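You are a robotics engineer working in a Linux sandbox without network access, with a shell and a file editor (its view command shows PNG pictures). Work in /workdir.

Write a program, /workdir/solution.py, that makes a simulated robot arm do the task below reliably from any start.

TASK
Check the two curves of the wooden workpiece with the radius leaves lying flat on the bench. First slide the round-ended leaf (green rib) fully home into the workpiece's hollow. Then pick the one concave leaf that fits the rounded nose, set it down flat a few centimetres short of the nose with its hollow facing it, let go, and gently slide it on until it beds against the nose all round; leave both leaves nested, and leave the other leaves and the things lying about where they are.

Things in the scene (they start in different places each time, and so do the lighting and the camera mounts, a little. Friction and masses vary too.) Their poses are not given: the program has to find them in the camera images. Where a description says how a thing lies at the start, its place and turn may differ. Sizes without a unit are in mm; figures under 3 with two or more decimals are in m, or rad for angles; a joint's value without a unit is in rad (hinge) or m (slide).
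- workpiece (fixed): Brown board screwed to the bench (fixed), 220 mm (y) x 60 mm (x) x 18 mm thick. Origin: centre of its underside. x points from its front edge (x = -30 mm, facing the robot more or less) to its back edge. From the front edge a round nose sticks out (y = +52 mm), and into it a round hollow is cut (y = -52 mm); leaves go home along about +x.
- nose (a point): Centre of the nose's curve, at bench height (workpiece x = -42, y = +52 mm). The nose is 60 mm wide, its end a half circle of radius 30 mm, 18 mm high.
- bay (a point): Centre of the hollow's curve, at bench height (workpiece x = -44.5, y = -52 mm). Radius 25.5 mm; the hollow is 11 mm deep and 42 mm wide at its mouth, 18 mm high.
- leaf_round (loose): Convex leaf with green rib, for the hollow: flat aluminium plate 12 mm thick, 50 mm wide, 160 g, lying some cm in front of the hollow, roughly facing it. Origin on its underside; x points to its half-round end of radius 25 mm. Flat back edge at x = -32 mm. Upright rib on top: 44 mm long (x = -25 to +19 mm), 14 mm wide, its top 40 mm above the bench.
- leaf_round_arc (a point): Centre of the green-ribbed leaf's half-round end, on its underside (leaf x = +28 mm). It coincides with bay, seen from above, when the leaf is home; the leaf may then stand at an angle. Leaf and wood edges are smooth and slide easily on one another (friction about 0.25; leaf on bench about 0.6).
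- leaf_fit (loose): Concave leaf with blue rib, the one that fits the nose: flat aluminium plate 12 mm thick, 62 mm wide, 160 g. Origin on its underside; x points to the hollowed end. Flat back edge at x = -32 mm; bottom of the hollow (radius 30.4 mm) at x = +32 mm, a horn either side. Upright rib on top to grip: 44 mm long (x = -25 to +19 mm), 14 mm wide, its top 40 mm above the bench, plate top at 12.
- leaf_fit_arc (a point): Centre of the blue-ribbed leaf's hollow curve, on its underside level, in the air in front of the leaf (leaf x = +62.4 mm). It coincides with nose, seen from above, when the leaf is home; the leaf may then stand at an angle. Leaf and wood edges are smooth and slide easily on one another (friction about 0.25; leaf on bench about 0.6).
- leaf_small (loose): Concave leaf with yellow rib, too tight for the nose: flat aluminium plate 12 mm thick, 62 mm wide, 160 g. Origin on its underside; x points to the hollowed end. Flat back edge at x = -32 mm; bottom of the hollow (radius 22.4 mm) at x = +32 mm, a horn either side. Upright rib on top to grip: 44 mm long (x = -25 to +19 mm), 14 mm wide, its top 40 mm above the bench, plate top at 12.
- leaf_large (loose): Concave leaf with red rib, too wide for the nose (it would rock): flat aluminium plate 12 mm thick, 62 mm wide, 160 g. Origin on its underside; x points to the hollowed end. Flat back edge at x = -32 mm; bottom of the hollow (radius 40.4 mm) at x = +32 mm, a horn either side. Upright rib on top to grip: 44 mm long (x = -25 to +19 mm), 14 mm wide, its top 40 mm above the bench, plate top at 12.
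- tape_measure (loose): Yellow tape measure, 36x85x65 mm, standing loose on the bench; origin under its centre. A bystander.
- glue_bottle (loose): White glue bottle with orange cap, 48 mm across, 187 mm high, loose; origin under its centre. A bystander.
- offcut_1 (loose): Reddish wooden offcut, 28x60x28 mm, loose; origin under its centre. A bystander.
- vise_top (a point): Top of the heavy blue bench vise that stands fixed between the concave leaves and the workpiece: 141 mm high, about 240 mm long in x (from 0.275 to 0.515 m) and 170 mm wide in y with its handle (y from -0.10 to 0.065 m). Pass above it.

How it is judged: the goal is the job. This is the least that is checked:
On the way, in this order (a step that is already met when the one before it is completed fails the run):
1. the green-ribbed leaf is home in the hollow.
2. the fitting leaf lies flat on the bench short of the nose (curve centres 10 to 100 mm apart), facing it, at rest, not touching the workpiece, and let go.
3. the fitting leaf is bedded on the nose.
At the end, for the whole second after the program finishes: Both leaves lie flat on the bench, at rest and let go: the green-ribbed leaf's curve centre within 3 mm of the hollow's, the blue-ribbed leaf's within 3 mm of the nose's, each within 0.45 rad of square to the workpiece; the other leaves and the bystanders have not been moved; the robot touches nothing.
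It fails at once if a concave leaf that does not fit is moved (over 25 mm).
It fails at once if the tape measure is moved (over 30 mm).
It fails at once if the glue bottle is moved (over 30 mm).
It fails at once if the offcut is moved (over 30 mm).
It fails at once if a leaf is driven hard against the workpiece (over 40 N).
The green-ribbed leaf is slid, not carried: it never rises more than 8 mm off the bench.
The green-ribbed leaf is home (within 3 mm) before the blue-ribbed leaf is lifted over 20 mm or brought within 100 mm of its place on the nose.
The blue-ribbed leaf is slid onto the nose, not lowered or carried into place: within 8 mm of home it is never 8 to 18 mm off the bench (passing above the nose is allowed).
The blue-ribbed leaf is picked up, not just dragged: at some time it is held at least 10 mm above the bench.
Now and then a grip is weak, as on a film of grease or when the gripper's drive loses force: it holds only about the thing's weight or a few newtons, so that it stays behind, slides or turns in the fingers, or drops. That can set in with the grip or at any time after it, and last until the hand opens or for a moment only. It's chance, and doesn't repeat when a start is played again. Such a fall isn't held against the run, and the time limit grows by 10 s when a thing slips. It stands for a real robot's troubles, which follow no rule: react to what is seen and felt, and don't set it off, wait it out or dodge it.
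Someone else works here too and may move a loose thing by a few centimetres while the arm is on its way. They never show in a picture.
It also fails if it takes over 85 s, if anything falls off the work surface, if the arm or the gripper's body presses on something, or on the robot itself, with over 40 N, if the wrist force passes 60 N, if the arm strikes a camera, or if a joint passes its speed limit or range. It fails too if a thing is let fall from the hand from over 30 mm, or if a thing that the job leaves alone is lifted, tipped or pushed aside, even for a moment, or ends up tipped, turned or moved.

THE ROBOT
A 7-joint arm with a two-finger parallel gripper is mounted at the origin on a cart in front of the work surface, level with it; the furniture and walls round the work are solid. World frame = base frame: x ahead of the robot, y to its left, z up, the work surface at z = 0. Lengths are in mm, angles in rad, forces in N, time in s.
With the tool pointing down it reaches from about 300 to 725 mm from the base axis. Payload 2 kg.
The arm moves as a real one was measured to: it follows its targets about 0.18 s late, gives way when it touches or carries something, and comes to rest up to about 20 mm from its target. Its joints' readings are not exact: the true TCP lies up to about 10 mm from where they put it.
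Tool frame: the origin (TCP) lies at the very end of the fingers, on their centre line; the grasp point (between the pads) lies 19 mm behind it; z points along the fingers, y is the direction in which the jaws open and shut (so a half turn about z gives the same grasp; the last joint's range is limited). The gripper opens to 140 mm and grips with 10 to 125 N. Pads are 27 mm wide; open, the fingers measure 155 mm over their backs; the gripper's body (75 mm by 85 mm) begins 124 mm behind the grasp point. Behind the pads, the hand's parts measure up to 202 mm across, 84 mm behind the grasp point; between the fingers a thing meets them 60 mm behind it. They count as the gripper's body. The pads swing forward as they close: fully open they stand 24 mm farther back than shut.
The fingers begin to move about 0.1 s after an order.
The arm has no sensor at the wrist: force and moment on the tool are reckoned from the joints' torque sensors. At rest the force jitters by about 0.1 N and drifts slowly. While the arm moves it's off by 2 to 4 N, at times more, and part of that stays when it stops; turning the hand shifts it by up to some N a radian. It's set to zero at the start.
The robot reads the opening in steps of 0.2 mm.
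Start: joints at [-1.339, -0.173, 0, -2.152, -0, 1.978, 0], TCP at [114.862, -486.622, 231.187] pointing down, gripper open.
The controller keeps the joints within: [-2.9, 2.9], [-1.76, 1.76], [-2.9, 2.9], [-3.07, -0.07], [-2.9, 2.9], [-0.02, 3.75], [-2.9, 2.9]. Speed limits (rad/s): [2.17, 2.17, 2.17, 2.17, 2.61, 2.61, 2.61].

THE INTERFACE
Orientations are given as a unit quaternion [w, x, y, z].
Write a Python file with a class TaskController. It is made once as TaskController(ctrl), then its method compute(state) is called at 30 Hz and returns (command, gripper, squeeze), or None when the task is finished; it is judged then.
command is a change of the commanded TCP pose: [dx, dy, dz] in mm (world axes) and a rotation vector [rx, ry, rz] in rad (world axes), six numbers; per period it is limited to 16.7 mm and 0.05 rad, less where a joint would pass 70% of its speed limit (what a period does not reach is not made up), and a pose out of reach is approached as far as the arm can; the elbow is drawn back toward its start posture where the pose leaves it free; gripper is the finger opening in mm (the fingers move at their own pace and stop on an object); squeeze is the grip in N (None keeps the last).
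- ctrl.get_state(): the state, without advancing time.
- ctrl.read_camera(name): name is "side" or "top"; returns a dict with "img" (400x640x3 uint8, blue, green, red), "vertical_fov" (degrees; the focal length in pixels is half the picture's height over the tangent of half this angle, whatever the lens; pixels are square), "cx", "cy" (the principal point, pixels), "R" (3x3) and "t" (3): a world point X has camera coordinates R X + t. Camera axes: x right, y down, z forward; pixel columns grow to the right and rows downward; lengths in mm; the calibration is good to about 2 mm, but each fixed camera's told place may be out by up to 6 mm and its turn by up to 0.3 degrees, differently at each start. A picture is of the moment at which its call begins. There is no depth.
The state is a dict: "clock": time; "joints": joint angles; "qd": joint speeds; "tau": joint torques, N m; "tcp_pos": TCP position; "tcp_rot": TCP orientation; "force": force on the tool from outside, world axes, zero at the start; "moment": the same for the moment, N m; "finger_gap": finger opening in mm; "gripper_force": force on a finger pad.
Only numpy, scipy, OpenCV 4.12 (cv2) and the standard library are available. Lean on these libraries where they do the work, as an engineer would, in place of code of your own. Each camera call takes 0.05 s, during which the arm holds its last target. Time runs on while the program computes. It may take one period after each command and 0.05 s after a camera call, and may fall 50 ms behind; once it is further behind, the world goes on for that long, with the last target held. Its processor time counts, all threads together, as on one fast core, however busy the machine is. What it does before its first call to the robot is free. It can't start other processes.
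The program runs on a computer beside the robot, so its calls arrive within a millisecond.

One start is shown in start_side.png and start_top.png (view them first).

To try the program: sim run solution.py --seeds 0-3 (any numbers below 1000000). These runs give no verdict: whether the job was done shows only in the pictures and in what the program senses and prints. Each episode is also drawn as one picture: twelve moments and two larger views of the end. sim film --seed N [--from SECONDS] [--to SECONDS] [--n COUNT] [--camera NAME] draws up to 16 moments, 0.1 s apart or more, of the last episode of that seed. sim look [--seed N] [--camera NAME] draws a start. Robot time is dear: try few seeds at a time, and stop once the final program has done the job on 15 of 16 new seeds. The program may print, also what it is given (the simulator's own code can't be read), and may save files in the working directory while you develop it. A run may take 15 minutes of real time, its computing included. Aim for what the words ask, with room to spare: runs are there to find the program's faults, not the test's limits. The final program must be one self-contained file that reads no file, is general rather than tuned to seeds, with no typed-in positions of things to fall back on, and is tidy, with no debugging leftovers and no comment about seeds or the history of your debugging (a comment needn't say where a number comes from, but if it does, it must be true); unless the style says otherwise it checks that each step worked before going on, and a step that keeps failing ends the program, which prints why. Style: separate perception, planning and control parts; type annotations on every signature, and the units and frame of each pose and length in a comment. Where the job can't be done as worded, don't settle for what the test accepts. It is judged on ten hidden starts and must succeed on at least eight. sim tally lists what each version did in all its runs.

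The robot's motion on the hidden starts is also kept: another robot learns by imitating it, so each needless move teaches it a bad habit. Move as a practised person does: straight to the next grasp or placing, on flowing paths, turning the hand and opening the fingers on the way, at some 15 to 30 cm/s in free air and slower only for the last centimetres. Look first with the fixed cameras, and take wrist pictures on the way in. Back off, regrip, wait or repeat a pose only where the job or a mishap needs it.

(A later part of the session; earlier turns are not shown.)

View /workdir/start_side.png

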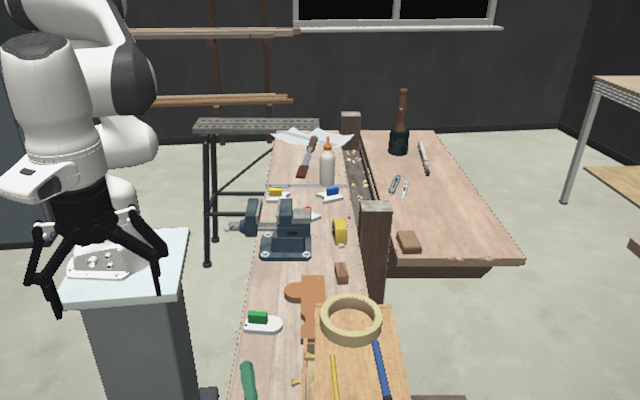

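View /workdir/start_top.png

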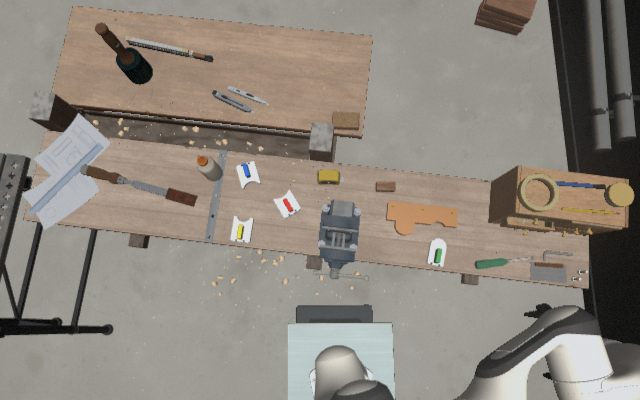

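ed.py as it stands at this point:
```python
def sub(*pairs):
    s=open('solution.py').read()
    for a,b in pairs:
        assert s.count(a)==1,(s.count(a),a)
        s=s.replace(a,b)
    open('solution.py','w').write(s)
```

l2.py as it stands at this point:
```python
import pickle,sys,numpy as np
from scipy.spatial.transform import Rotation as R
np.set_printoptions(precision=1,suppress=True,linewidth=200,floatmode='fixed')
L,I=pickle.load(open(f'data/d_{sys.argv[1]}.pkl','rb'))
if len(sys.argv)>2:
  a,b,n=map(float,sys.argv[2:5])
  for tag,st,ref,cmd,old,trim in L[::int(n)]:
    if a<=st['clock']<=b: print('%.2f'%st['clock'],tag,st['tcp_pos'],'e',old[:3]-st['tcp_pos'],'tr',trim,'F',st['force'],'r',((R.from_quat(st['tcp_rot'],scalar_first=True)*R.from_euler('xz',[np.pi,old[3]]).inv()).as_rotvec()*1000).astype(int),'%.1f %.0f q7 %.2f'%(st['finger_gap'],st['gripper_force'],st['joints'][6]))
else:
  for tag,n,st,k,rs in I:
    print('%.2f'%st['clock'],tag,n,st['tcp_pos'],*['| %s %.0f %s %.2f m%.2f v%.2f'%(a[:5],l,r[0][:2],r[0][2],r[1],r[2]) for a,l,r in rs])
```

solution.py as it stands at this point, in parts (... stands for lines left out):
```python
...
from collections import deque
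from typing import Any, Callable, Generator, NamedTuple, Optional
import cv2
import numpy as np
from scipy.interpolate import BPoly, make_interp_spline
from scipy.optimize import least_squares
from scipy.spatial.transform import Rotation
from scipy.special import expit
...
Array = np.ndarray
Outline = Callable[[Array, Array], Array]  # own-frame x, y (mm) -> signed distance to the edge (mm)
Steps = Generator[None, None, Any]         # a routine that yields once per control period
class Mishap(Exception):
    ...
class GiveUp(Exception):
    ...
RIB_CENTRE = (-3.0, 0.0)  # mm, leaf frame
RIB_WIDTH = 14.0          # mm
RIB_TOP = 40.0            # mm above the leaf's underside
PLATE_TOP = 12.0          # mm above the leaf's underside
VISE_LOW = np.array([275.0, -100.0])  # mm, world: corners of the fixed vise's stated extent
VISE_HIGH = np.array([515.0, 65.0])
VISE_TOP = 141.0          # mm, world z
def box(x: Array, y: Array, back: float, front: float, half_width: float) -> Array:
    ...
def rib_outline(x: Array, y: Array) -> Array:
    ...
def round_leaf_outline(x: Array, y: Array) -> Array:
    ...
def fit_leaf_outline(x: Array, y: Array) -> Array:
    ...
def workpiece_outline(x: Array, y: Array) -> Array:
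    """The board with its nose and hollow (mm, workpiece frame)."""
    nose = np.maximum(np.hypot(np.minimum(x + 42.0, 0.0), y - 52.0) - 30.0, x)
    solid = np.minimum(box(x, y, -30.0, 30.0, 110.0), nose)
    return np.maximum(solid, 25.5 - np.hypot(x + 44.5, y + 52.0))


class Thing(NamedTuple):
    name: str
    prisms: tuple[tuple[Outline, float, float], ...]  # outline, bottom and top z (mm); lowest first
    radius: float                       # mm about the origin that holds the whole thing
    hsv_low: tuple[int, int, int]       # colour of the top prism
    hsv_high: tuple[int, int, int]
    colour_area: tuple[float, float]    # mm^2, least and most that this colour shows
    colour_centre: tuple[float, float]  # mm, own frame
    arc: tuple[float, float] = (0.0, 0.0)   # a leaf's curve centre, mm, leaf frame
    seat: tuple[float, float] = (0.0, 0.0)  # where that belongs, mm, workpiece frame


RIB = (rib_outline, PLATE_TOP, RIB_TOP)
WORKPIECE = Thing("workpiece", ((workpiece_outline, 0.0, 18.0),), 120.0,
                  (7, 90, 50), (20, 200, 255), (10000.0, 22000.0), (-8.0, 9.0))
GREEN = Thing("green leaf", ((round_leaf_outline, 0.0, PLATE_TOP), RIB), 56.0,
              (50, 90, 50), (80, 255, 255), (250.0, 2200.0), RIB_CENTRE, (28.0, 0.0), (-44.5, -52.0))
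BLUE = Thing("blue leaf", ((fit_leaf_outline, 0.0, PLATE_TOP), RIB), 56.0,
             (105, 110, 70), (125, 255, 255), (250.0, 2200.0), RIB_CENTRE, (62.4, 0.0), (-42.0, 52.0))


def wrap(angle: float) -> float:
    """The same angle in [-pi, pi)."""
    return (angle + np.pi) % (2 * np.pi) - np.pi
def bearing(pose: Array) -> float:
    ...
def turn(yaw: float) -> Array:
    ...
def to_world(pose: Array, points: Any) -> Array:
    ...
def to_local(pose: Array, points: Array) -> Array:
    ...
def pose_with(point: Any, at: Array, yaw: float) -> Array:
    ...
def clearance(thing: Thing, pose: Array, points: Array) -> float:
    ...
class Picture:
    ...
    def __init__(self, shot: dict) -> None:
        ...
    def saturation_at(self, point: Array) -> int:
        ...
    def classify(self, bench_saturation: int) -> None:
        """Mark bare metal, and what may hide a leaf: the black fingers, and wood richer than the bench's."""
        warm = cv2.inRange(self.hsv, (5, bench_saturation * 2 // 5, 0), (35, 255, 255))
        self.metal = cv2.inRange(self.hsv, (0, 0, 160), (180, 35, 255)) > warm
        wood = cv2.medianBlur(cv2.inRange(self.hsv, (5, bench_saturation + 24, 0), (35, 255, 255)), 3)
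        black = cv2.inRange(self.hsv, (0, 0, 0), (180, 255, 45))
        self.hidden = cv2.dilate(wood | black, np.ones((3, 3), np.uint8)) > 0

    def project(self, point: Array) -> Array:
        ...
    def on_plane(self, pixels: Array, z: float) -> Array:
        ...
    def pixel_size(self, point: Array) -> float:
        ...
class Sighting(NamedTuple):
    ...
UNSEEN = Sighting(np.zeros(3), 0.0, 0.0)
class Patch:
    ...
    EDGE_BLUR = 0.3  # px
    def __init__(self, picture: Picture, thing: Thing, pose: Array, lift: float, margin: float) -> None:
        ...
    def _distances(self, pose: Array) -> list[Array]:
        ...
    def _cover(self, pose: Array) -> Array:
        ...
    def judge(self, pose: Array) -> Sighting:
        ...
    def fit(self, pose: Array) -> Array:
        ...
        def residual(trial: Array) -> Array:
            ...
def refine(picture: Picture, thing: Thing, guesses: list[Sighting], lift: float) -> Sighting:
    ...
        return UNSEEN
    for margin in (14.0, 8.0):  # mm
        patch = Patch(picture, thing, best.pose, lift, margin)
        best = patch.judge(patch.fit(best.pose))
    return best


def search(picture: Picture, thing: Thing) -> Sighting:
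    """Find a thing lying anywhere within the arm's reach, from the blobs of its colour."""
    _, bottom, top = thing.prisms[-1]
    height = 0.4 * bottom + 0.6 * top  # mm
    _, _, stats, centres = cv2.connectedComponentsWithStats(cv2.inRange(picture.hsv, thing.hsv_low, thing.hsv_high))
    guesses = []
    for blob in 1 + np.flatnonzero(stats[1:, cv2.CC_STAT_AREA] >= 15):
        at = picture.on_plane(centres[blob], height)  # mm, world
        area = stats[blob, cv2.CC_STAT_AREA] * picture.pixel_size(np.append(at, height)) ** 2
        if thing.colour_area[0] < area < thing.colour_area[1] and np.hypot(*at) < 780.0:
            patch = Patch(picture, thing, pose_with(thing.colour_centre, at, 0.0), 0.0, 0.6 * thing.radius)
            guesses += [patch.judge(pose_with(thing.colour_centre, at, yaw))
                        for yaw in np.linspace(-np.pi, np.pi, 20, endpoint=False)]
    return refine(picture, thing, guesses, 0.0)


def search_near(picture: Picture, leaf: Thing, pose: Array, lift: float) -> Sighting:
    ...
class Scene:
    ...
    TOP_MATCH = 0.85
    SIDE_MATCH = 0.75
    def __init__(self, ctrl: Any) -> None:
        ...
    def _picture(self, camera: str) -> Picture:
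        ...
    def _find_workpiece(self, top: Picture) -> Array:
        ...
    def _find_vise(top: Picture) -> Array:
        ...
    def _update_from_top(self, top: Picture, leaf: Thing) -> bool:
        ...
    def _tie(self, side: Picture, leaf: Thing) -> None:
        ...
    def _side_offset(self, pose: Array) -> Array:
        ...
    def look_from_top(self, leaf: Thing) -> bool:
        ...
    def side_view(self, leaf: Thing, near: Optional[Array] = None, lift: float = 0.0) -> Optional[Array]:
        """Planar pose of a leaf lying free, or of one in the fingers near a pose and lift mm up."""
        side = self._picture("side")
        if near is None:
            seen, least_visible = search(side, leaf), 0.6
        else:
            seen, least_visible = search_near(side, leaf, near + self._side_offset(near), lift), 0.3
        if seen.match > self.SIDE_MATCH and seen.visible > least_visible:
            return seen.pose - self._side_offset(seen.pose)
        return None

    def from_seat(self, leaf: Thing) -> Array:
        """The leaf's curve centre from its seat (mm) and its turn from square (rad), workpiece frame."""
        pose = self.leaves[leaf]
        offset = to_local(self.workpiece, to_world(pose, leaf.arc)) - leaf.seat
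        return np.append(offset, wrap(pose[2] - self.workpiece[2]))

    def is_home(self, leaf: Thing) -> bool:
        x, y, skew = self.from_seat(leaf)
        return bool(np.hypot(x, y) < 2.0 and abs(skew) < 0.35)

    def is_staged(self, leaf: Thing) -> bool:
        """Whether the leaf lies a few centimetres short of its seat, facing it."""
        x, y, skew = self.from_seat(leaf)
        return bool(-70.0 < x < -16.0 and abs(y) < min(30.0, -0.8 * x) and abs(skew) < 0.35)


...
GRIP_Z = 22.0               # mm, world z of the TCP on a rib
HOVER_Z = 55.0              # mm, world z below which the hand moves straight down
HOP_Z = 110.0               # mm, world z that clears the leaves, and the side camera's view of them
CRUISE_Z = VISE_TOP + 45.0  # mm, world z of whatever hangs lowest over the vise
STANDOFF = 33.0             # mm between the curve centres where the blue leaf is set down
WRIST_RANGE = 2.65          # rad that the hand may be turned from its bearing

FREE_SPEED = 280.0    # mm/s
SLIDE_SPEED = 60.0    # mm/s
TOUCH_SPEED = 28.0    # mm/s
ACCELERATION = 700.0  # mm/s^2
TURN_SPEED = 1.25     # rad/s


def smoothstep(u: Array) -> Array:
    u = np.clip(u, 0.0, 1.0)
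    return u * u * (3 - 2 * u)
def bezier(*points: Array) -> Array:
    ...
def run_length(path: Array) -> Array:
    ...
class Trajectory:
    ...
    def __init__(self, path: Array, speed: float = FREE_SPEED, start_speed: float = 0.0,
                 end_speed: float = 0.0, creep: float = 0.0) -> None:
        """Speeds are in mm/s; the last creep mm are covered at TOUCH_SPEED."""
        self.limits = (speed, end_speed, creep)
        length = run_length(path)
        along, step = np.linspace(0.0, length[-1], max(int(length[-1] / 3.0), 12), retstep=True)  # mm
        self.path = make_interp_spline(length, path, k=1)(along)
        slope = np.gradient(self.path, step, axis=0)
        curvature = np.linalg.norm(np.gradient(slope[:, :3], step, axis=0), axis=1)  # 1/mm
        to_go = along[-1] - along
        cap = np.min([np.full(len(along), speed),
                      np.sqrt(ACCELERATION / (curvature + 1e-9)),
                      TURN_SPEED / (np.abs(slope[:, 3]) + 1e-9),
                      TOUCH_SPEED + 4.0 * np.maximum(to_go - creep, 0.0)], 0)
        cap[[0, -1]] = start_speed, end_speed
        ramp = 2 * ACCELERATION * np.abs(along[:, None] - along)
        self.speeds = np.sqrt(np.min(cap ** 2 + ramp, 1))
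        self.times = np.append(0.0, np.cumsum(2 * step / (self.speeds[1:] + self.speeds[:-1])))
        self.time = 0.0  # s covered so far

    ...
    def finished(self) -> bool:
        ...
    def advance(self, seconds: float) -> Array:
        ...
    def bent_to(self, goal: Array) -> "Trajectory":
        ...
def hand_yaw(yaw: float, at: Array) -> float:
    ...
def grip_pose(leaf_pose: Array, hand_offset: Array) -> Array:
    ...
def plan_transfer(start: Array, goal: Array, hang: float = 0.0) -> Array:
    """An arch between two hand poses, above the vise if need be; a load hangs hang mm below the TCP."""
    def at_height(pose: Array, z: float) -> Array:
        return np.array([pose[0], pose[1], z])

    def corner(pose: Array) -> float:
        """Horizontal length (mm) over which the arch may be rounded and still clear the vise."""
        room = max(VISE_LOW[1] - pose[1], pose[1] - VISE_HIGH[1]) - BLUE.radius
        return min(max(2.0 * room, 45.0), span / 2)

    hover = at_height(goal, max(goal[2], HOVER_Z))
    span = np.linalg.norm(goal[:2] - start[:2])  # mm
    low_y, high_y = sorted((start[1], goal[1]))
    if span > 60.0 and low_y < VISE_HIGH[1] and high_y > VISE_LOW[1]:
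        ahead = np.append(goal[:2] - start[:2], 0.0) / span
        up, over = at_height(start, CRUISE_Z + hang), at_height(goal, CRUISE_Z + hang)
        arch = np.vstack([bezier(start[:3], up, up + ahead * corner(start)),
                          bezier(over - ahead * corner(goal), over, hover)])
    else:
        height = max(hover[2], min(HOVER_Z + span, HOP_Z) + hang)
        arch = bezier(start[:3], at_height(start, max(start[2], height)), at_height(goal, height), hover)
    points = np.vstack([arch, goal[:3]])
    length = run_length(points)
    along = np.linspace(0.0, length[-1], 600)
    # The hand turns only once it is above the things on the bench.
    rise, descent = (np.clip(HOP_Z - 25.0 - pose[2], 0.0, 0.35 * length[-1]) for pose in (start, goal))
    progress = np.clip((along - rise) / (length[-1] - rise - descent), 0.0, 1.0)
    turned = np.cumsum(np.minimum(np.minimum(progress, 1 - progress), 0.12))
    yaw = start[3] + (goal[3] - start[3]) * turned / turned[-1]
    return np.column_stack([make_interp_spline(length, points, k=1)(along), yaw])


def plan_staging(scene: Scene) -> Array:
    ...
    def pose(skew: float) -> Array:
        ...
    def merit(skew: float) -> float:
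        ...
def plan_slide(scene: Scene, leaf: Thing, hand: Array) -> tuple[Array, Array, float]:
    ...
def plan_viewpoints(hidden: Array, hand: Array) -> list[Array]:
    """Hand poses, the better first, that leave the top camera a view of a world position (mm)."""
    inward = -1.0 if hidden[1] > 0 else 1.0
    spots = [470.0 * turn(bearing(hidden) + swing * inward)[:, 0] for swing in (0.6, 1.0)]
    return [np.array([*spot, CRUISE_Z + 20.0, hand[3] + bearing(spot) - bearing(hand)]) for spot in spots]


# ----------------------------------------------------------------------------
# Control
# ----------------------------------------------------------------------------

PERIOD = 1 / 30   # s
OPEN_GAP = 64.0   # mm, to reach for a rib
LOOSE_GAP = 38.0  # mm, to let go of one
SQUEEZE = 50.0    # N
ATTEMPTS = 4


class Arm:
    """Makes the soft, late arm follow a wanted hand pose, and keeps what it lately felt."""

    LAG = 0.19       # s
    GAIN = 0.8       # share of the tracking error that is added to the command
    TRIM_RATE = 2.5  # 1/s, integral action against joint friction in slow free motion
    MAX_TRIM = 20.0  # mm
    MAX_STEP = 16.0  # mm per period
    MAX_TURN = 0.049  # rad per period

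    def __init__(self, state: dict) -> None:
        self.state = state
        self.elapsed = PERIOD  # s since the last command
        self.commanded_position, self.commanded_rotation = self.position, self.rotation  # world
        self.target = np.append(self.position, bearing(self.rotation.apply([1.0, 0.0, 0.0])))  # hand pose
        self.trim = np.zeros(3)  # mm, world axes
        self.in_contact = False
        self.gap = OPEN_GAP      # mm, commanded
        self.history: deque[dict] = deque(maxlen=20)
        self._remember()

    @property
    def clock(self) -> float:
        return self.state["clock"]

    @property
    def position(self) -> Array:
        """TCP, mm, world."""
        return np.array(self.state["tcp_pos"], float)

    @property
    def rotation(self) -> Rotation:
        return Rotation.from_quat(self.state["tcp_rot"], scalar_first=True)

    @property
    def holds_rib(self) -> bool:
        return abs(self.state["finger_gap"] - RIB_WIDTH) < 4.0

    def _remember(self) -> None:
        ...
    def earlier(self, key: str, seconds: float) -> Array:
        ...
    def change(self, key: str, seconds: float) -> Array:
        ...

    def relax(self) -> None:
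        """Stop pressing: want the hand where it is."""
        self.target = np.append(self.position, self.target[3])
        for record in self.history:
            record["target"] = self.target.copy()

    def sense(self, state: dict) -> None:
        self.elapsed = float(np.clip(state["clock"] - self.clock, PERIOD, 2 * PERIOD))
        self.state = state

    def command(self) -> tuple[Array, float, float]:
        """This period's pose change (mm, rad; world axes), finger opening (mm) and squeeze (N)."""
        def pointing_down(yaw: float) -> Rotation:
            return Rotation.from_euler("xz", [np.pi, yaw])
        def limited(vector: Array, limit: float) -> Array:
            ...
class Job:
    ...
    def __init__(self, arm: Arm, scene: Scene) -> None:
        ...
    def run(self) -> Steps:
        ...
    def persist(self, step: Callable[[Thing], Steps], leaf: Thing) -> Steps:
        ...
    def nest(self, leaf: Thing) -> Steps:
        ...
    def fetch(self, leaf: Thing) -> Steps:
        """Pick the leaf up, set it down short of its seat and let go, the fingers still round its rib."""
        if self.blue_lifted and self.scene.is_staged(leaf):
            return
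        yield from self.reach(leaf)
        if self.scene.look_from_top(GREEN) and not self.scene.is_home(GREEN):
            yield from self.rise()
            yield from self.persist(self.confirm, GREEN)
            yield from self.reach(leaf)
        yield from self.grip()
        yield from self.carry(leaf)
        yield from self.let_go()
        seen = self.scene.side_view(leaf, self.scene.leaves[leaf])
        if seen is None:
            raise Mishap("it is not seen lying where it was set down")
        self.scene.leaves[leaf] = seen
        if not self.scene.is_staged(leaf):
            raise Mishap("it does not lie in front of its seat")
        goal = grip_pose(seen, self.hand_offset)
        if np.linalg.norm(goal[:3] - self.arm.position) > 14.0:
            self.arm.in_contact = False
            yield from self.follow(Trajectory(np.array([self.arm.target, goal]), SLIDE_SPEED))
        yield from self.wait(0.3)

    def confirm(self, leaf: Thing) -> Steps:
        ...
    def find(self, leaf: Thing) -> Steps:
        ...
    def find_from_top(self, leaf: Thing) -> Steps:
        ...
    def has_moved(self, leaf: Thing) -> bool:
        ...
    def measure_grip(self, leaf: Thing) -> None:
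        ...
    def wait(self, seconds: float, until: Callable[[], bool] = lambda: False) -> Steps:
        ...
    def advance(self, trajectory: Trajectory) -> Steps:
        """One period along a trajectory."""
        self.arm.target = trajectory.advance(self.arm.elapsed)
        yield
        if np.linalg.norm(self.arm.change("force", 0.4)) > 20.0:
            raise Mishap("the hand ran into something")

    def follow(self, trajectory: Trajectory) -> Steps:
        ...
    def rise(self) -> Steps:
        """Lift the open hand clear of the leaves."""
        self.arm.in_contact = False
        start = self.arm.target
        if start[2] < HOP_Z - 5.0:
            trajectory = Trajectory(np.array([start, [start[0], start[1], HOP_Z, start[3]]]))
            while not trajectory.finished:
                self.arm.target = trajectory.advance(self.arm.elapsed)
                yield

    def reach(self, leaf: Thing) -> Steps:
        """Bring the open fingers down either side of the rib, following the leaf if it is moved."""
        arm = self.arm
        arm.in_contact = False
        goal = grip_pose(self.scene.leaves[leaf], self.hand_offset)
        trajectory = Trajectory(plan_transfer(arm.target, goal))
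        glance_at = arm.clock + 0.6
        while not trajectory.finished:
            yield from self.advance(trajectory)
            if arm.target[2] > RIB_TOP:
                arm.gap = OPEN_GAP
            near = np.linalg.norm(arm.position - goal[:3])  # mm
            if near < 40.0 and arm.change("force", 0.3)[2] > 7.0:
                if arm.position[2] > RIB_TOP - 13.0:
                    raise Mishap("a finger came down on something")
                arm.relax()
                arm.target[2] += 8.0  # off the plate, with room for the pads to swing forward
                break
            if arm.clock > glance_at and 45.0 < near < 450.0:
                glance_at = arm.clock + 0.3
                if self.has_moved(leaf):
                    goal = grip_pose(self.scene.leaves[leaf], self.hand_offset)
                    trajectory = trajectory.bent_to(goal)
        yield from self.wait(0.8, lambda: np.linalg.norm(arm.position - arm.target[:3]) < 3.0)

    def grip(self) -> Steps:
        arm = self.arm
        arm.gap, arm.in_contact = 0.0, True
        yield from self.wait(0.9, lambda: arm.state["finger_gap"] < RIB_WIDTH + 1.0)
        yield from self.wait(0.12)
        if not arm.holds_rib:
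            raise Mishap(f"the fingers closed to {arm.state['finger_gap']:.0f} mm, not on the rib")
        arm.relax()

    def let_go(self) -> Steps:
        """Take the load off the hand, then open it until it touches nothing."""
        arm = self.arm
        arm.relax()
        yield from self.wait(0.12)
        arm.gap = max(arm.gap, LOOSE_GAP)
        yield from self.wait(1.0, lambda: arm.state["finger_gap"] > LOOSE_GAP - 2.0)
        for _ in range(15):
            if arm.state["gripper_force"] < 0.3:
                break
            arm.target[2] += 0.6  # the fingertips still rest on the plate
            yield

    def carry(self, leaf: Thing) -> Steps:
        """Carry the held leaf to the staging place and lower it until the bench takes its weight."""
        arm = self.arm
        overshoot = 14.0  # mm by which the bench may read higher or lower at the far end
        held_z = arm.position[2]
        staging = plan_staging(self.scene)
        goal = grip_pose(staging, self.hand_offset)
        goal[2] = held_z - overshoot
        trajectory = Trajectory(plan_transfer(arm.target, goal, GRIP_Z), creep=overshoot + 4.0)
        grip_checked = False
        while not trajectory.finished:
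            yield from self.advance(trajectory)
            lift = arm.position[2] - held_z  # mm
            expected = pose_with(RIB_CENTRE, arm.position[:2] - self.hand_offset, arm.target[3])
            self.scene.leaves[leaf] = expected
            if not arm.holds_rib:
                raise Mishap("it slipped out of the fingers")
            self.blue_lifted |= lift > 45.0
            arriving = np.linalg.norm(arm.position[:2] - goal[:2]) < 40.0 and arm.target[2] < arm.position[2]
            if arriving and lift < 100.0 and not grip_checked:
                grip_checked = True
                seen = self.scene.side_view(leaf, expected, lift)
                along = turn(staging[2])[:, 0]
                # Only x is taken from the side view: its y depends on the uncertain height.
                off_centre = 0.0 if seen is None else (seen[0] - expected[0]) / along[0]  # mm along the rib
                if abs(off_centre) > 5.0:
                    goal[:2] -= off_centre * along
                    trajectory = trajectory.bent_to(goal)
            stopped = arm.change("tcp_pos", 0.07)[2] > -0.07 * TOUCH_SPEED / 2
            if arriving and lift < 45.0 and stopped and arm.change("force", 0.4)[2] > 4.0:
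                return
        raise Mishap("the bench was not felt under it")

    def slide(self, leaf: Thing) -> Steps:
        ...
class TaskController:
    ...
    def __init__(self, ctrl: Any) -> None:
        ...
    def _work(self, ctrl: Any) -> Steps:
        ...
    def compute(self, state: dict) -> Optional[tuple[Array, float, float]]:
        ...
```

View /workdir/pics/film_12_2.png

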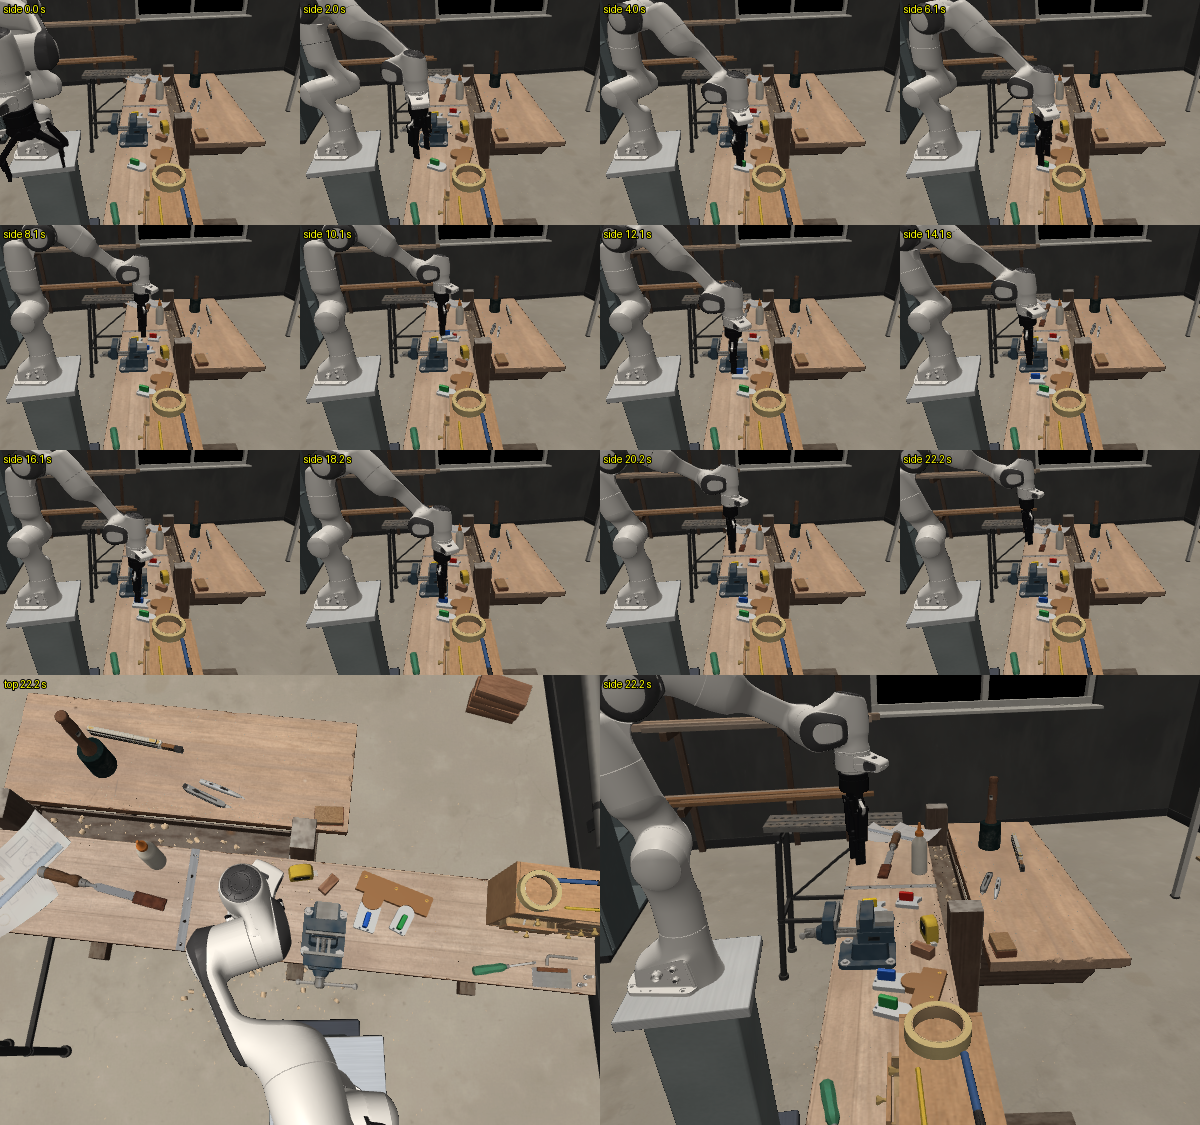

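```bash
cd /workdir; cat > v3.py <<'E'
import pickle,sys
from solution import *
L,I=pickle.load(open(f'data/d_{sys.argv[1]}.pkl','rb'))
class C:
    def read_camera(s,n): return I[n=='side'][3]
sc=Scene(C());print(sc.bench_saturation);o=[]
for t in map(float,sys.argv[2:]):
    r=min(I,key=lambda r:abs(r[2]['clock']-t));P=Picture(r[3]);P.classify(sc.bench_saturation[r[1]]);b=P.bgr.copy();b[P.metal]=(255,255,0);b[P.hidden]=(255,0,255)
    for l in(GREEN,BLUE): b[cv2.inRange(P.hsv,l.hsv_low,l.hsv_high)>0]=(0,0,255)
    w=np.s_[170:370,220:390] if r[1]=='side' else np.s_[110:310,200:480]
    o.append(cv2.resize(np.vstack([P.bgr[w],b[w]]),None,fx=3,fy=3,interpolation=0))
cv2.imwrite('pics/s.png',np.hstack(o));cv2.imwrite('pics/z.png',P.bgr)
E
python3 v3.py 3a0406 .05 4.93 12.97
```

View /workdir/pics/s.png

```text
{'top': 56, 'side': 42}
```

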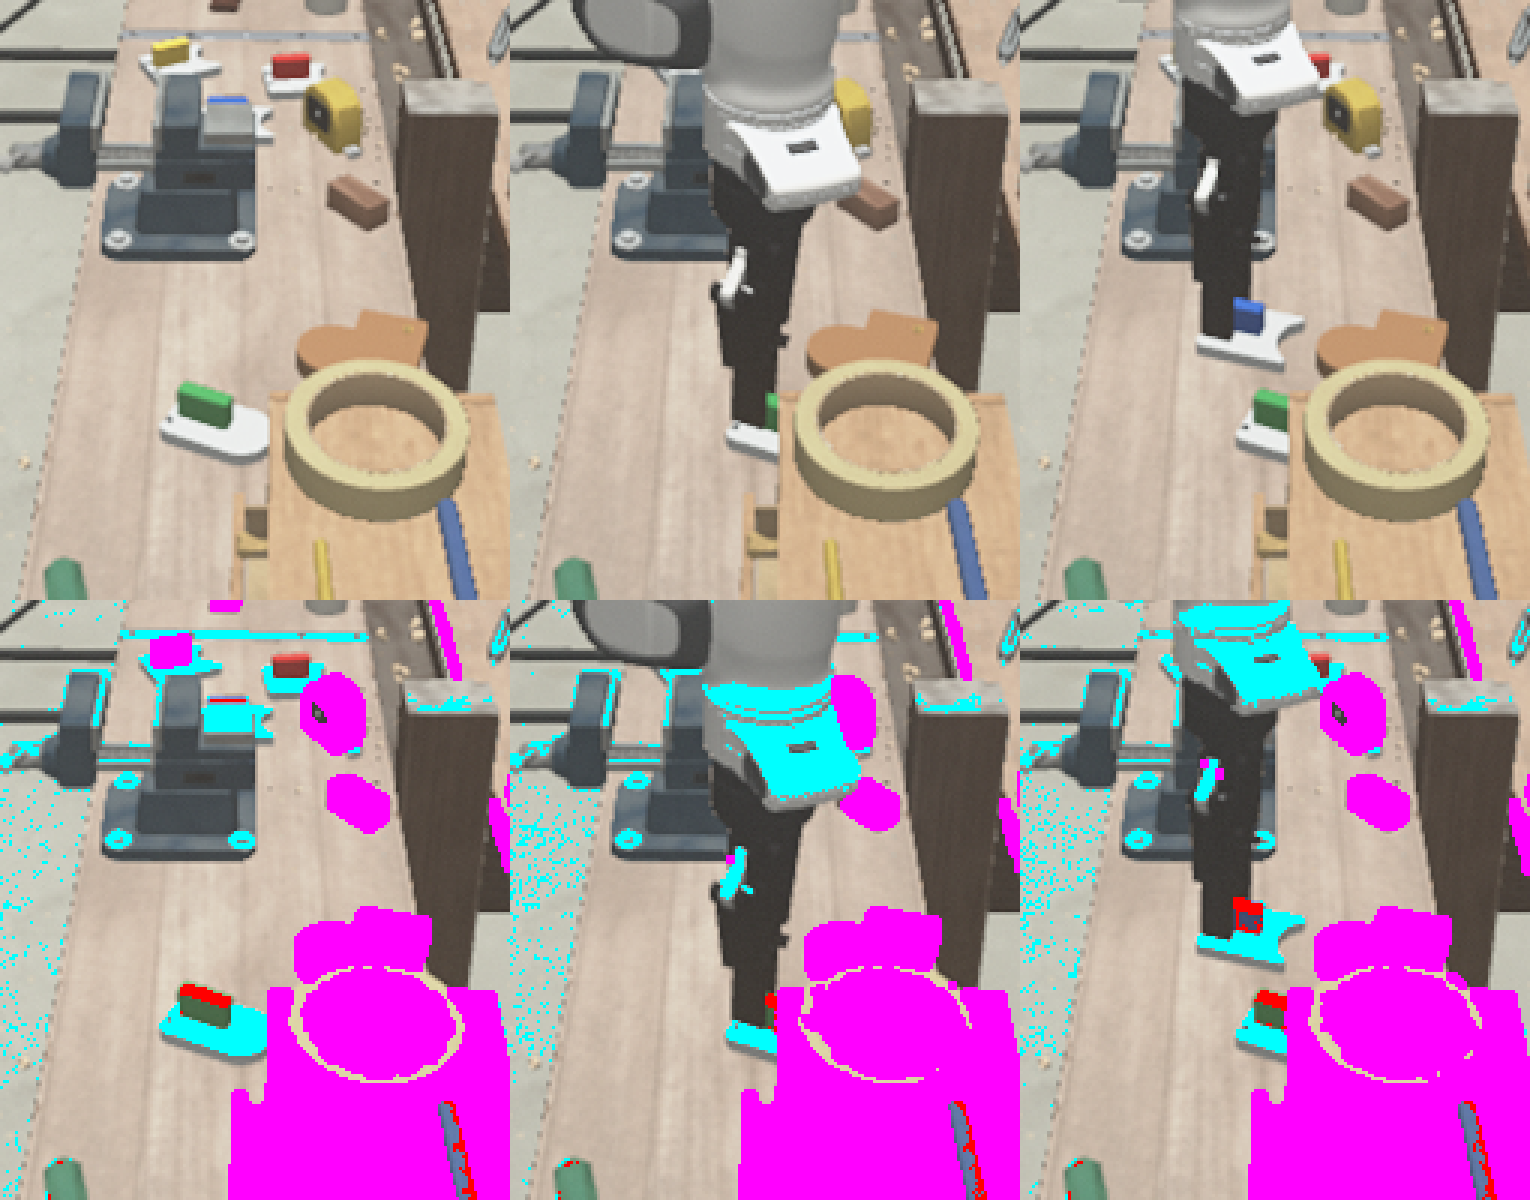

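```bash
cd /workdir; python3 - <<'E'
import pickle,cv2,numpy as np
for i in range(8):
    d=pickle.load(open(f'data/s{i}.pkl','rb'))
    print(i,*[np.percentile(d[n]['img'].reshape(-1,3),1,axis=0) for n in('top','side')])
for h,t in(('3a0406',12.97),('1fdbd2',15.5),('b722c0',15)):
    L,I=pickle.load(open(f'data/d_{h}.pkl','rb'));im=min(I,key=lambda r:abs(r[2]['clock']-t))[3]['img']
    print(cv2.blur(im,(3,3)).max(2).reshape(5,80,8,80).min((1,3)))
    hs=cv2.cvtColor(im,cv2.COLOR_BGR2HSV)
    if h=='3a0406': print(hs[268:282,296].tolist(),hs[300:314,303].tolist(),im[275,285],hs[235:255:3,265].tolist())
E
```

View /workdir/pics/z.png

```text
0 [23. 25. 24.] [15. 15. 14.]
1 [16. 18. 18.] [26. 25. 25.]
2 [19. 22. 23.] [12. 12. 12.]
3 [19. 20. 19.] [13. 13. 13.]
4 [13. 14. 14.] [34. 35. 35.]
5 [10. 11. 11.] [13. 12. 12.]
6 [17. 18. 17.] [14. 13. 13.]
7 [12. 13. 13.] [23. 22. 22.]
[[ 46  46  53  16  14  13  15  35]
 [ 56  53  52  53  44  46  47  41]
 [ 50 105  56  54  62  72  96  43]
 [ 50  95  65  55  67  68  77  87]
 [119  87  71 107  73 112 182 172]]
[[14, 40, 96], [13, 23, 98], [112, 136, 189], [110, 164, 225], [110, 160, 223], [111, 151, 177], [112, 111, 119], [112, 108, 111], [112, 109, 112], [112, 108, 111], [112, 106, 111], [112, 108, 109], [112, 126, 103], [100, 12, 196]] [[54, 75, 190], [65, 131, 197], [65, 126, 198], [65, 123, 191], [63, 109, 154], [60, 86, 110], [58, 80, 102], [58, 78, 102], [59, 78, 102], [59, 78, 101], [57, 81, 98], [56, 90, 93], [62, 30, 145], [70, 3, 226]] [53 57 60] [[99, 33, 124], [102, 44, 104], [103, 51, 95], [102, 29, 88], [99, 30, 110], [101, 48, 117], [104, 37, 89]]
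[[ 43  39  50   5   6   6  46  37]
 [ 58  41  38  52  31  32  34  33]
 [ 51  58  39  22  44  50  87  85]
 [ 36  98  40  24  55  54  61  82]
 [165  94  67 104  55 103 174 165]]
[[ 40  36  50  23  22  16  15  36]
 [ 55  39  37  54  55  55  47  39]
 [ 42  59  34  25  80  79 104  34]
 [ 33  87  37  21  74  77  88  86]
 [180  85  61  95  64 122 190 180]]
```

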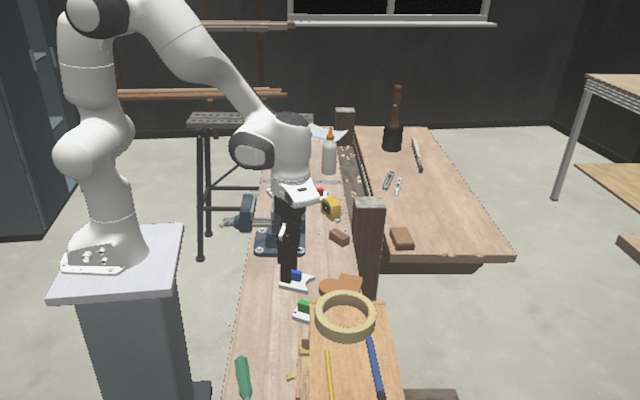

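```bash
cd /workdir; python3 - <<'E'
from ed import sub
sub(('(50, 90, 50), (80, 255, 255)','(45, 55, 50), (80, 255, 255)'),
('(105, 110, 70), (125, 255, 255)','(107, 80, 70), (125, 255, 255)'),
('''        black = cv2.inRange(self.hsv, (0, 0, 0), (180, 255, 45))
''','''        black = cv2.inRange(self.hsv, (0, 0, 0), (180, 255, 45)) | cv2.inRange(self.hsv, (0, 0, 0), (180, 55, 82))
'''),
('''def search(picture: Picture, thing: Thing) -> Sighting:
    """Find a thing lying anywhere within the arm's reach, from the blobs of its colour."""
''','''def search(picture: Picture, thing: Thing, around: Any = (0.0, 0.0), within: float = 780.0) -> Sighting:
    """Find a thing lying within some mm of a world xy, at any turn, from the blobs of its colour."""
'''),
('np.hypot(*at) < 780.0','np.hypot(*(at - around)) < within'),
('search(side, leaf), 0.6','search(side, leaf, self.leaves[leaf][:2], 130.0), 0.5'),
# turning zone
('''    rise, descent = (np.clip(HOP_Z - 25.0 - pose[2], 0.0, 0.35 * length[-1]) for pose in (start, goal))
''','''    rise, descent = (np.clip(turning_z - pose[2], 0.0, 0.35 * length[-1]) for pose in (start, goal))
'''),
('''                          bezier(over - ahead * corner(goal), over, hover)])
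''','''                          bezier(over - ahead * corner(goal), over, hover)])
        turning_z = VISE_TOP
'''),
('''at_height(goal, height), hover)
''','''at_height(goal, height), hover)
        turning_z = HOVER_Z + hang + 15.0
'''),
('TOUCH_SPEED + 4.0 * np.maximum','TOUCH_SPEED + 3.2 * np.maximum'),
('ACCELERATION = 700.0','ACCELERATION = 600.0'),
('for swing in (0.6, 1.0)','for swing in (0.5, 0.9)'),
('CRUISE_Z + 20.0, hand[3]','CRUISE_Z, hand[3]'),
('''    def is_home(self, leaf: Thing) -> bool:
        x, y, skew = self.from_seat(leaf)
        return bool(np.hypot(x, y) < 2.0 and abs(skew) < 0.35)
''','''    def is_home(self, leaf: Thing) -> bool:
        """Depth is what tells: the curves let a leaf go fully in only when it is centred."""
        x, y, skew = self.from_seat(leaf)
        return bool(x > -1.4 and np.hypot(x, y) < 3.0 and abs(skew) < 0.35)
'''),
('''        self.history: deque[dict] = deque(maxlen=20)
''','''        self.raw_forces: deque[Array] = deque(maxlen=3)  # N, world axes
        self.history: deque[dict] = deque(maxlen=20)
'''),
('''    def sense(self, state: dict) -> None:
''','''    def sense(self, state: dict) -> None:
        """Take in a new state, with single spikes filtered out of its force."""
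'''),
('''2 * PERIOD))
        self.state = state
''','''2 * PERIOD))
        self.raw_forces.append(state["force"])
        self.state = {**state, "force": np.median(self.raw_forces, 0)}
'''),
('np.append(self.position, bearing(self.rotation.apply([1.0, 0.0, 0.0])))','np.append(self.position, self.yaw)'),
('''    @property
    def holds_rib''','''    @property
    def yaw(self) -> float:
        """Direction (rad, world) of the tool's x axis."""
        return bearing(self.rotation.apply([1.0, 0.0, 0.0]))

    @property
    def holds_rib'''),
('''> 20.0:
            raise Mishap("the hand ran''','''> 20.0:
            self.arm.relax()
            raise Mishap("the hand ran'''),
('''        arm.relax()
        yield from self.wait(0.12)
        arm.gap = max''','''        arm.in_contact = True
        if arm.target[2] < HOVER_Z:
            arm.relax()
            yield from self.wait(0.12)
            arm.target[2] += 1.5
        arm.gap = max'''),
('arm.state["gripper_force"] < 0.3','arm.state["gripper_force"] < 0.1'),
('yield from self.wait(0.3)\n','yield from self.wait(0.4)\n'),
('''        grip_checked = False
''','''        arm.in_contact = False
        glance_at = arm.clock
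'''),
('self.hand_offset, arm.target[3])\n            self.scene','self.hand_offset, arm.yaw)\n            self.scene'),
('''            arriving = np.linalg.norm(arm.position[:2] - goal[:2]) < 40.0 and arm.target[2] < arm.position[2]
            if arriving and lift < 100.0 and not grip_checked:
                grip_checked = True
                seen = self.scene.side_view(leaf, expected, lift)
''','''            arriving = np.linalg.norm(arm.position[:2] - goal[:2]) < 70.0 and arm.target[2] < arm.position[2]
            if arriving and 50.0 < lift < 165.0 and arm.clock > glance_at:
                seen = self.scene.side_view(leaf, expected, lift)
                glance_at = arm.clock + 0.2 if seen is None else np.inf
'''),
('if abs(off_centre) > 5.0','if abs(off_centre) > 6.0'),
)
import pickle,numpy as np
L,I=pickle.load(open('data/d_b722c0.pkl','rb'));print(np.unique([round(l[1]['gripper_force'],2) for l in L if l[1]['finger_gap']>30]), max(abs(l[1]['joints'][6]) for l in L))
E
python3 l2.py b722c0 7 14.5 6; cat solution.py devtail.py > dev.py; sim run dev.py --seeds 4,8-12 | grep -v drawn
```

```text
[0.] 2.290679566546433
7.11 fetch/reach [498.1 -39.7 184.7] e [5.1 8.5 1.1] tr [ 0.0 -0.2 -0.0] F [-5.9 -3.6  1.2] r [ -8  -9 -53] 64.0 0 q7 -1.16
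7.36 fetch/reach [519.1  24.0 183.0] e [3.7 2.4 2.5] tr [ 0.0 -0.2 -0.0] F [-5.5 -1.1  0.4] r [  4  -7 -57] 64.0 0 q7 -1.34
7.61 fetch/reach [536.6  78.4 181.2] e [5.4 4.2 1.5] tr [ 0.0 -0.1 -0.0] F [-4.9 -1.8  1.2] r [  9  -5 -49] 64.0 0 q7 -1.54
7.86 fetch/reach [555.3 135.2 176.1] e [5.3 1.9 0.3] tr [ 0.0 -0.1 -0.0] F [-4.2 -2.8  0.9] r [  5  -6 -36] 64.0 0 q7 -1.72
8.06 fetch/reach [568.8 176.0 166.6] e [6.2 3.6 1.3] tr [ 0.0 -0.1 -0.0] F [-3.8 -5.7 -0.2] r [  5  -3 -43] 64.0 0 q7 -1.86
8.31 fetch/reach [586.7 227.9 150.1] e [ 7.0  6.3 -1.3] tr [ 0.0 -0.1 -0.0] F [-4.6 -7.2  0.8] r [  5  -1 -58] 64.0 0 q7 -2.05
8.56 fetch/reach [599.9 278.3 116.7] e [10.5  4.8 -4.8] tr [ 0.0 -0.0 -0.0] F [-2.1 -4.8  1.3] r [  0   9 -29] 64.0 0 q7 -2.22
8.81 fetch/reach [610.8 303.0  61.8] e [ 6.0 -1.1 -0.1] tr [ 0.4 -0.1 -0.0] F [-2.5 -3.1 -1.8] r [ 5 12 -5] 64.0 0 q7 -2.24
9.01 fetch/reach [612.5 301.0  30.1] e [4.4 1.2 7.4] tr [ 2.2 -0.3  0.8] F [-2.9 -3.3 -1.2] r [ 2 18 -9] 64.0 0 q7 -2.24
9.21 fetch/reach/wait [616.2 299.3  25.8] e [ 0.7  2.9 -0.6] tr [3.0 1.0 1.4] F [-3.1 -3.1 -0.5] r [ -3   8 -10] 64.0 0 q7 -2.24
9.46 fetch/grip/wait [615.4 300.9  21.5] e [1.5 1.3 0.5] tr [3.2 1.8 1.1] F [-3.7 -3.6 -0.2] r [-9  7 -7] 64.0 0 q7 -2.24
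9.66 fetch/grip/wait [616.0 300.0  19.3] e [0.9 2.2 2.7] tr [3.2 1.8 1.1] F [-3.8 -3.1  0.3] r [-7  8 -8] 33.3 0 q7 -2.25
9.86 fetch/grip/wait [616.8 300.3  19.4] e [0.1 1.8 2.6] tr [3.2 1.8 1.1] F [-4.5 -4.2  2.3] r [-6  7 -8] 11.8 50 q7 -2.25
10.06 fetch/carry [616.8 300.3  19.3] e [-0.0  0.1  0.4] tr [3.2 1.8 1.1] F [-4.2 -3.5  2.7] r [-6  7 -8] 11.8 50 q7 -2.26
10.26 fetch/carry [618.7 299.5  22.8] e [-2.1  0.4 12.1] tr [3.2 1.8 1.1] F [-3.9 -3.3 -3.5] r [-3  4 -8] 11.8 50 q7 -2.27
10.46 fetch/carry [618.5 295.4  59.6] e [-5.1 -2.1 18.0] tr [3.2 1.8 1.1] F [-2.8 -2.0 -2.9] r [ -3   3 -10] 11.8 50 q7 -2.29
10.66 fetch/carry [613.7 277.5 126.3] e [-11.0  -6.8   1.0] tr [3.2 1.8 1.1] F [-1.9 -3.3  1.6] r [ 0  0 19] 11.8 50 q7 -2.28
10.86 fetch/carry [599.4 241.4 161.6] e [-12.4  -3.7  -0.2] tr [3.2 1.8 1.1] F [-4.1 -4.3  0.1] r [-3 -4 39] 11.8 50 q7 -2.12
11.06 fetch/carry [579.8 204.3 174.3] e [-10.3  -3.7   8.5] tr [3.2 1.8 1.1] F [-3.9 -2.6 -2.6] r [-8  4 32] 11.8 50 q7 -1.92
11.26 fetch/carry [563.2 164.0 193.8] e [-12.7  -3.4   2.5] tr [3.2 1.8 1.1] F [-4.2 -4.2 -0.6] r [-7  0 34] 11.8 50 q7 -1.73
11.46 fetch/carry [540.7 119.6 202.8] e [-9.7 -0.3  1.2] tr [3.2 1.8 1.1] F [-3.4 -4.5 -1.4] r [-8  4 32] 11.8 50 q7 -1.55
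11.66 fetch/carry [517.1  79.4 203.4] e [-5.9 -1.9  4.1] tr [3.2 1.8 1.1] F [-4.6 -2.5 -0.7] r [-5 17 32] 11.8 50 q7 -1.36
11.86 fetch/carry [497.5  38.6 205.9] e [-6.2 -3.1  2.1] tr [3.2 1.8 1.1] F [-6.5 -0.5 -1.4] r [ 2 17 30] 11.8 50 q7 -1.19
12.06 fetch/carry [476.6  -2.4 205.7] e [-5.1 -3.9  2.3] tr [3.2 1.8 1.1] F [-5.4 -1.7 -1.2] r [10 16 28] 11.8 50 q7 -1.02
12.26 fetch/carry [456.3 -44.0 205.0] e [-4.6 -4.2  3.0] tr [3.2 1.8 1.1] F [-2.9 -0.2 -1.7] r [ 8 15 29] 11.8 50 q7 -0.85
12.46 fetch/carry [436.9 -86.2 205.6] e [-5.1 -3.9  2.4] tr [3.2 1.8 1.1] F [-5.6  0.2 -0.4] r [10 12 29] 11.8 50 q7 -0.69
12.66 fetch/carry [ 416.5 -128.0  204.9] e [-4.4 -3.8  2.6] tr [3.2 1.8 1.1] F [-2.8  3.2 -0.1] r [11 10 30] 11.8 50 q7 -0.54
12.86 fetch/carry [ 400.8 -161.6  193.1] e [-4.1 -2.6 -3.0] tr [3.2 1.8 1.1] F [-2.2  1.5 -0.3] r [11  2 21] 11.8 50 q7 -0.39
13.06 fetch/carry [ 388.9 -181.6  156.2] e [-1.7 -2.8 -7.3] tr [3.2 1.8 1.1] F [-3.5  1.9  1.5] r [ 6 -7 33] 11.8 50 q7 -0.21
13.31 fetch/carry [ 382.1 -193.3   84.9] e [ 0.6 -0.5 -4.0] tr [3.2 1.8 1.1] F [-1.7 -0.1 -1.4] r [ 0  3 12] 11.8 50 q7 -0.08
13.51 fetch/carry [ 385.4 -195.1   51.6] e [ 6.8 -3.0  6.0] tr [3.2 1.8 1.1] F [-2.2  0.9 -0.7] r [-1 10  1] 11.8 50 q7 -0.07
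13.71 fetch/carry [ 392.9 -196.2   40.3] e [ 2.0 -3.1 -2.8] tr [3.2 1.8 1.1] F [-2.2  1.2 -0.1] r [-3  4 -1] 11.8 50 q7 -0.07
13.91 fetch/carry [ 393.5 -198.0   27.0] e [ 1.3 -1.2 -1.1] tr [3.2 1.8 1.1] F [-2.5  1.4 -0.6] r [-4  6 -6] 11.8 50 q7 -0.07
14.11 fetch/carry [ 394.3 -198.4   19.4] e [ 0.6 -0.8  0.2] tr [3.2 1.8 1.1] F [-1.4  1.3 -0.2] r [-4  7 -6] 11.8 50 q7 -0.07
14.31 fetch/let_go/wait [ 395.7 -198.5   19.1] e [0.0 0.0 0.0] tr [3.2 1.8 1.1] F [-3.4  1.6  3.9] r [-5  3 -6] 11.8 50 q7 -0.08
seed 4: ran (20.38 s, 0.12 s of it while the program computed)
  peaks (forces smoothed over 0.04 s; joint_speed as a share of its limit): {'wrist_N': 10.54, 'joint_speed': 0.31}
  printed:
    blue leaf seen 0.8 mm from home
    green leaf seen 1.4 mm from home
    END 16.9 side [ 1.22 -0.73 -0.14] [ 0.27  0.79 -0.01] ho [-1.88 -4.11] ties 1
    TOP [ 1.35  0.37 -0.11] [ 1.25  0.02 -0.02]
    3a0406
seed 8: ran (1.4 s)
  peaks (forces smoothed over 0.04 s; joint_speed as a share of its limit): {'wrist_N': 0.05, 'joint_speed': 0.0}
  printed:
    Stopped: the green leaf is not to be seen
    5fb989
seed 9: ran (23.62 s, 0.12 s of it while the program computed)
  peaks (forces smoothed over 0.04 s; joint_speed as a share of its limit): {'wrist_N': 12.33, 'joint_speed': 0.46}; upsets: ['leaf_fit was moved 22 mm at 8.7 s']
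  printed:
    blue leaf seen 0.7 mm from home
    green leaf seen 0.2 mm from home
    END 20.1 side [0.13 0.2  0.06] [-0.34  0.56 -0.02] ho [-1.09 -5.23] ties 1
    TOP [ 0.6  -0.02  0.07] [ 0.7  -0.03 -0.03]
    d3352d
seed 10: ran (28.97 s, 0.09 s of it while the program computed)
  peaks (forces smoothed over 0.04 s; joint_speed as a share of its limit): {'wrist_N': 11.59, 'joint_speed': 0.33}
  printed:
    10.2 s, blue leaf, attempt 1: it slipped out of the fingers
    16.4 s, blue leaf, attempt 2: it is not seen lying where it was set down
    blue leaf seen 1.1 mm from home
    green leaf seen 1.2 mm from home
    END 27.4 side [1.21 0.12 0.07] [ 0.91 -0.59 -0.05] ho [0. 0.] ties 2
    TOP [1.21 0.07 0.06] [ 0.9  -0.56 -0.05]
    8447f5
seed 11: ran (21.37 s, 0.12 s of it while the program computed)
  peaks (forces smoothed over 0.04 s; joint_speed as a share of its limit): {'wrist_N': 11.33, 'joint_speed': 0.39}
  printed:
    blue leaf seen 1.4 mm from home
    green leaf seen 0.9 mm from home
    END 18.1 side [ 0.89 -0.18 -0.14] [ 0.81 -1.09 -0.06] ho [0.82 1.61] ties 2
    TOP [ 0.76 -0.06 -0.11] [ 0.87 -0.42 -0.05]
    308e6d
seed 12: ran (22.9 s, 0.12 s of it while the program computed)
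  peaks (forces smoothed over 0.04 s; joint_speed as a share of its limit): {'wrist_N': 11.5, 'joint_speed': 0.46}
  printed:
    blue leaf seen 0.2 mm from home
    green leaf seen 1.0 mm from home
    END 19.4 side [ 0.91  0.43 -0.12] [-0.13 -0.13  0.06] ho [-1.98 -7.11] ties 1
    TOP [ 1.43  0.22 -0.1 ] [ 1.18 -0.41  0.07]
    ae784f
6 run
```

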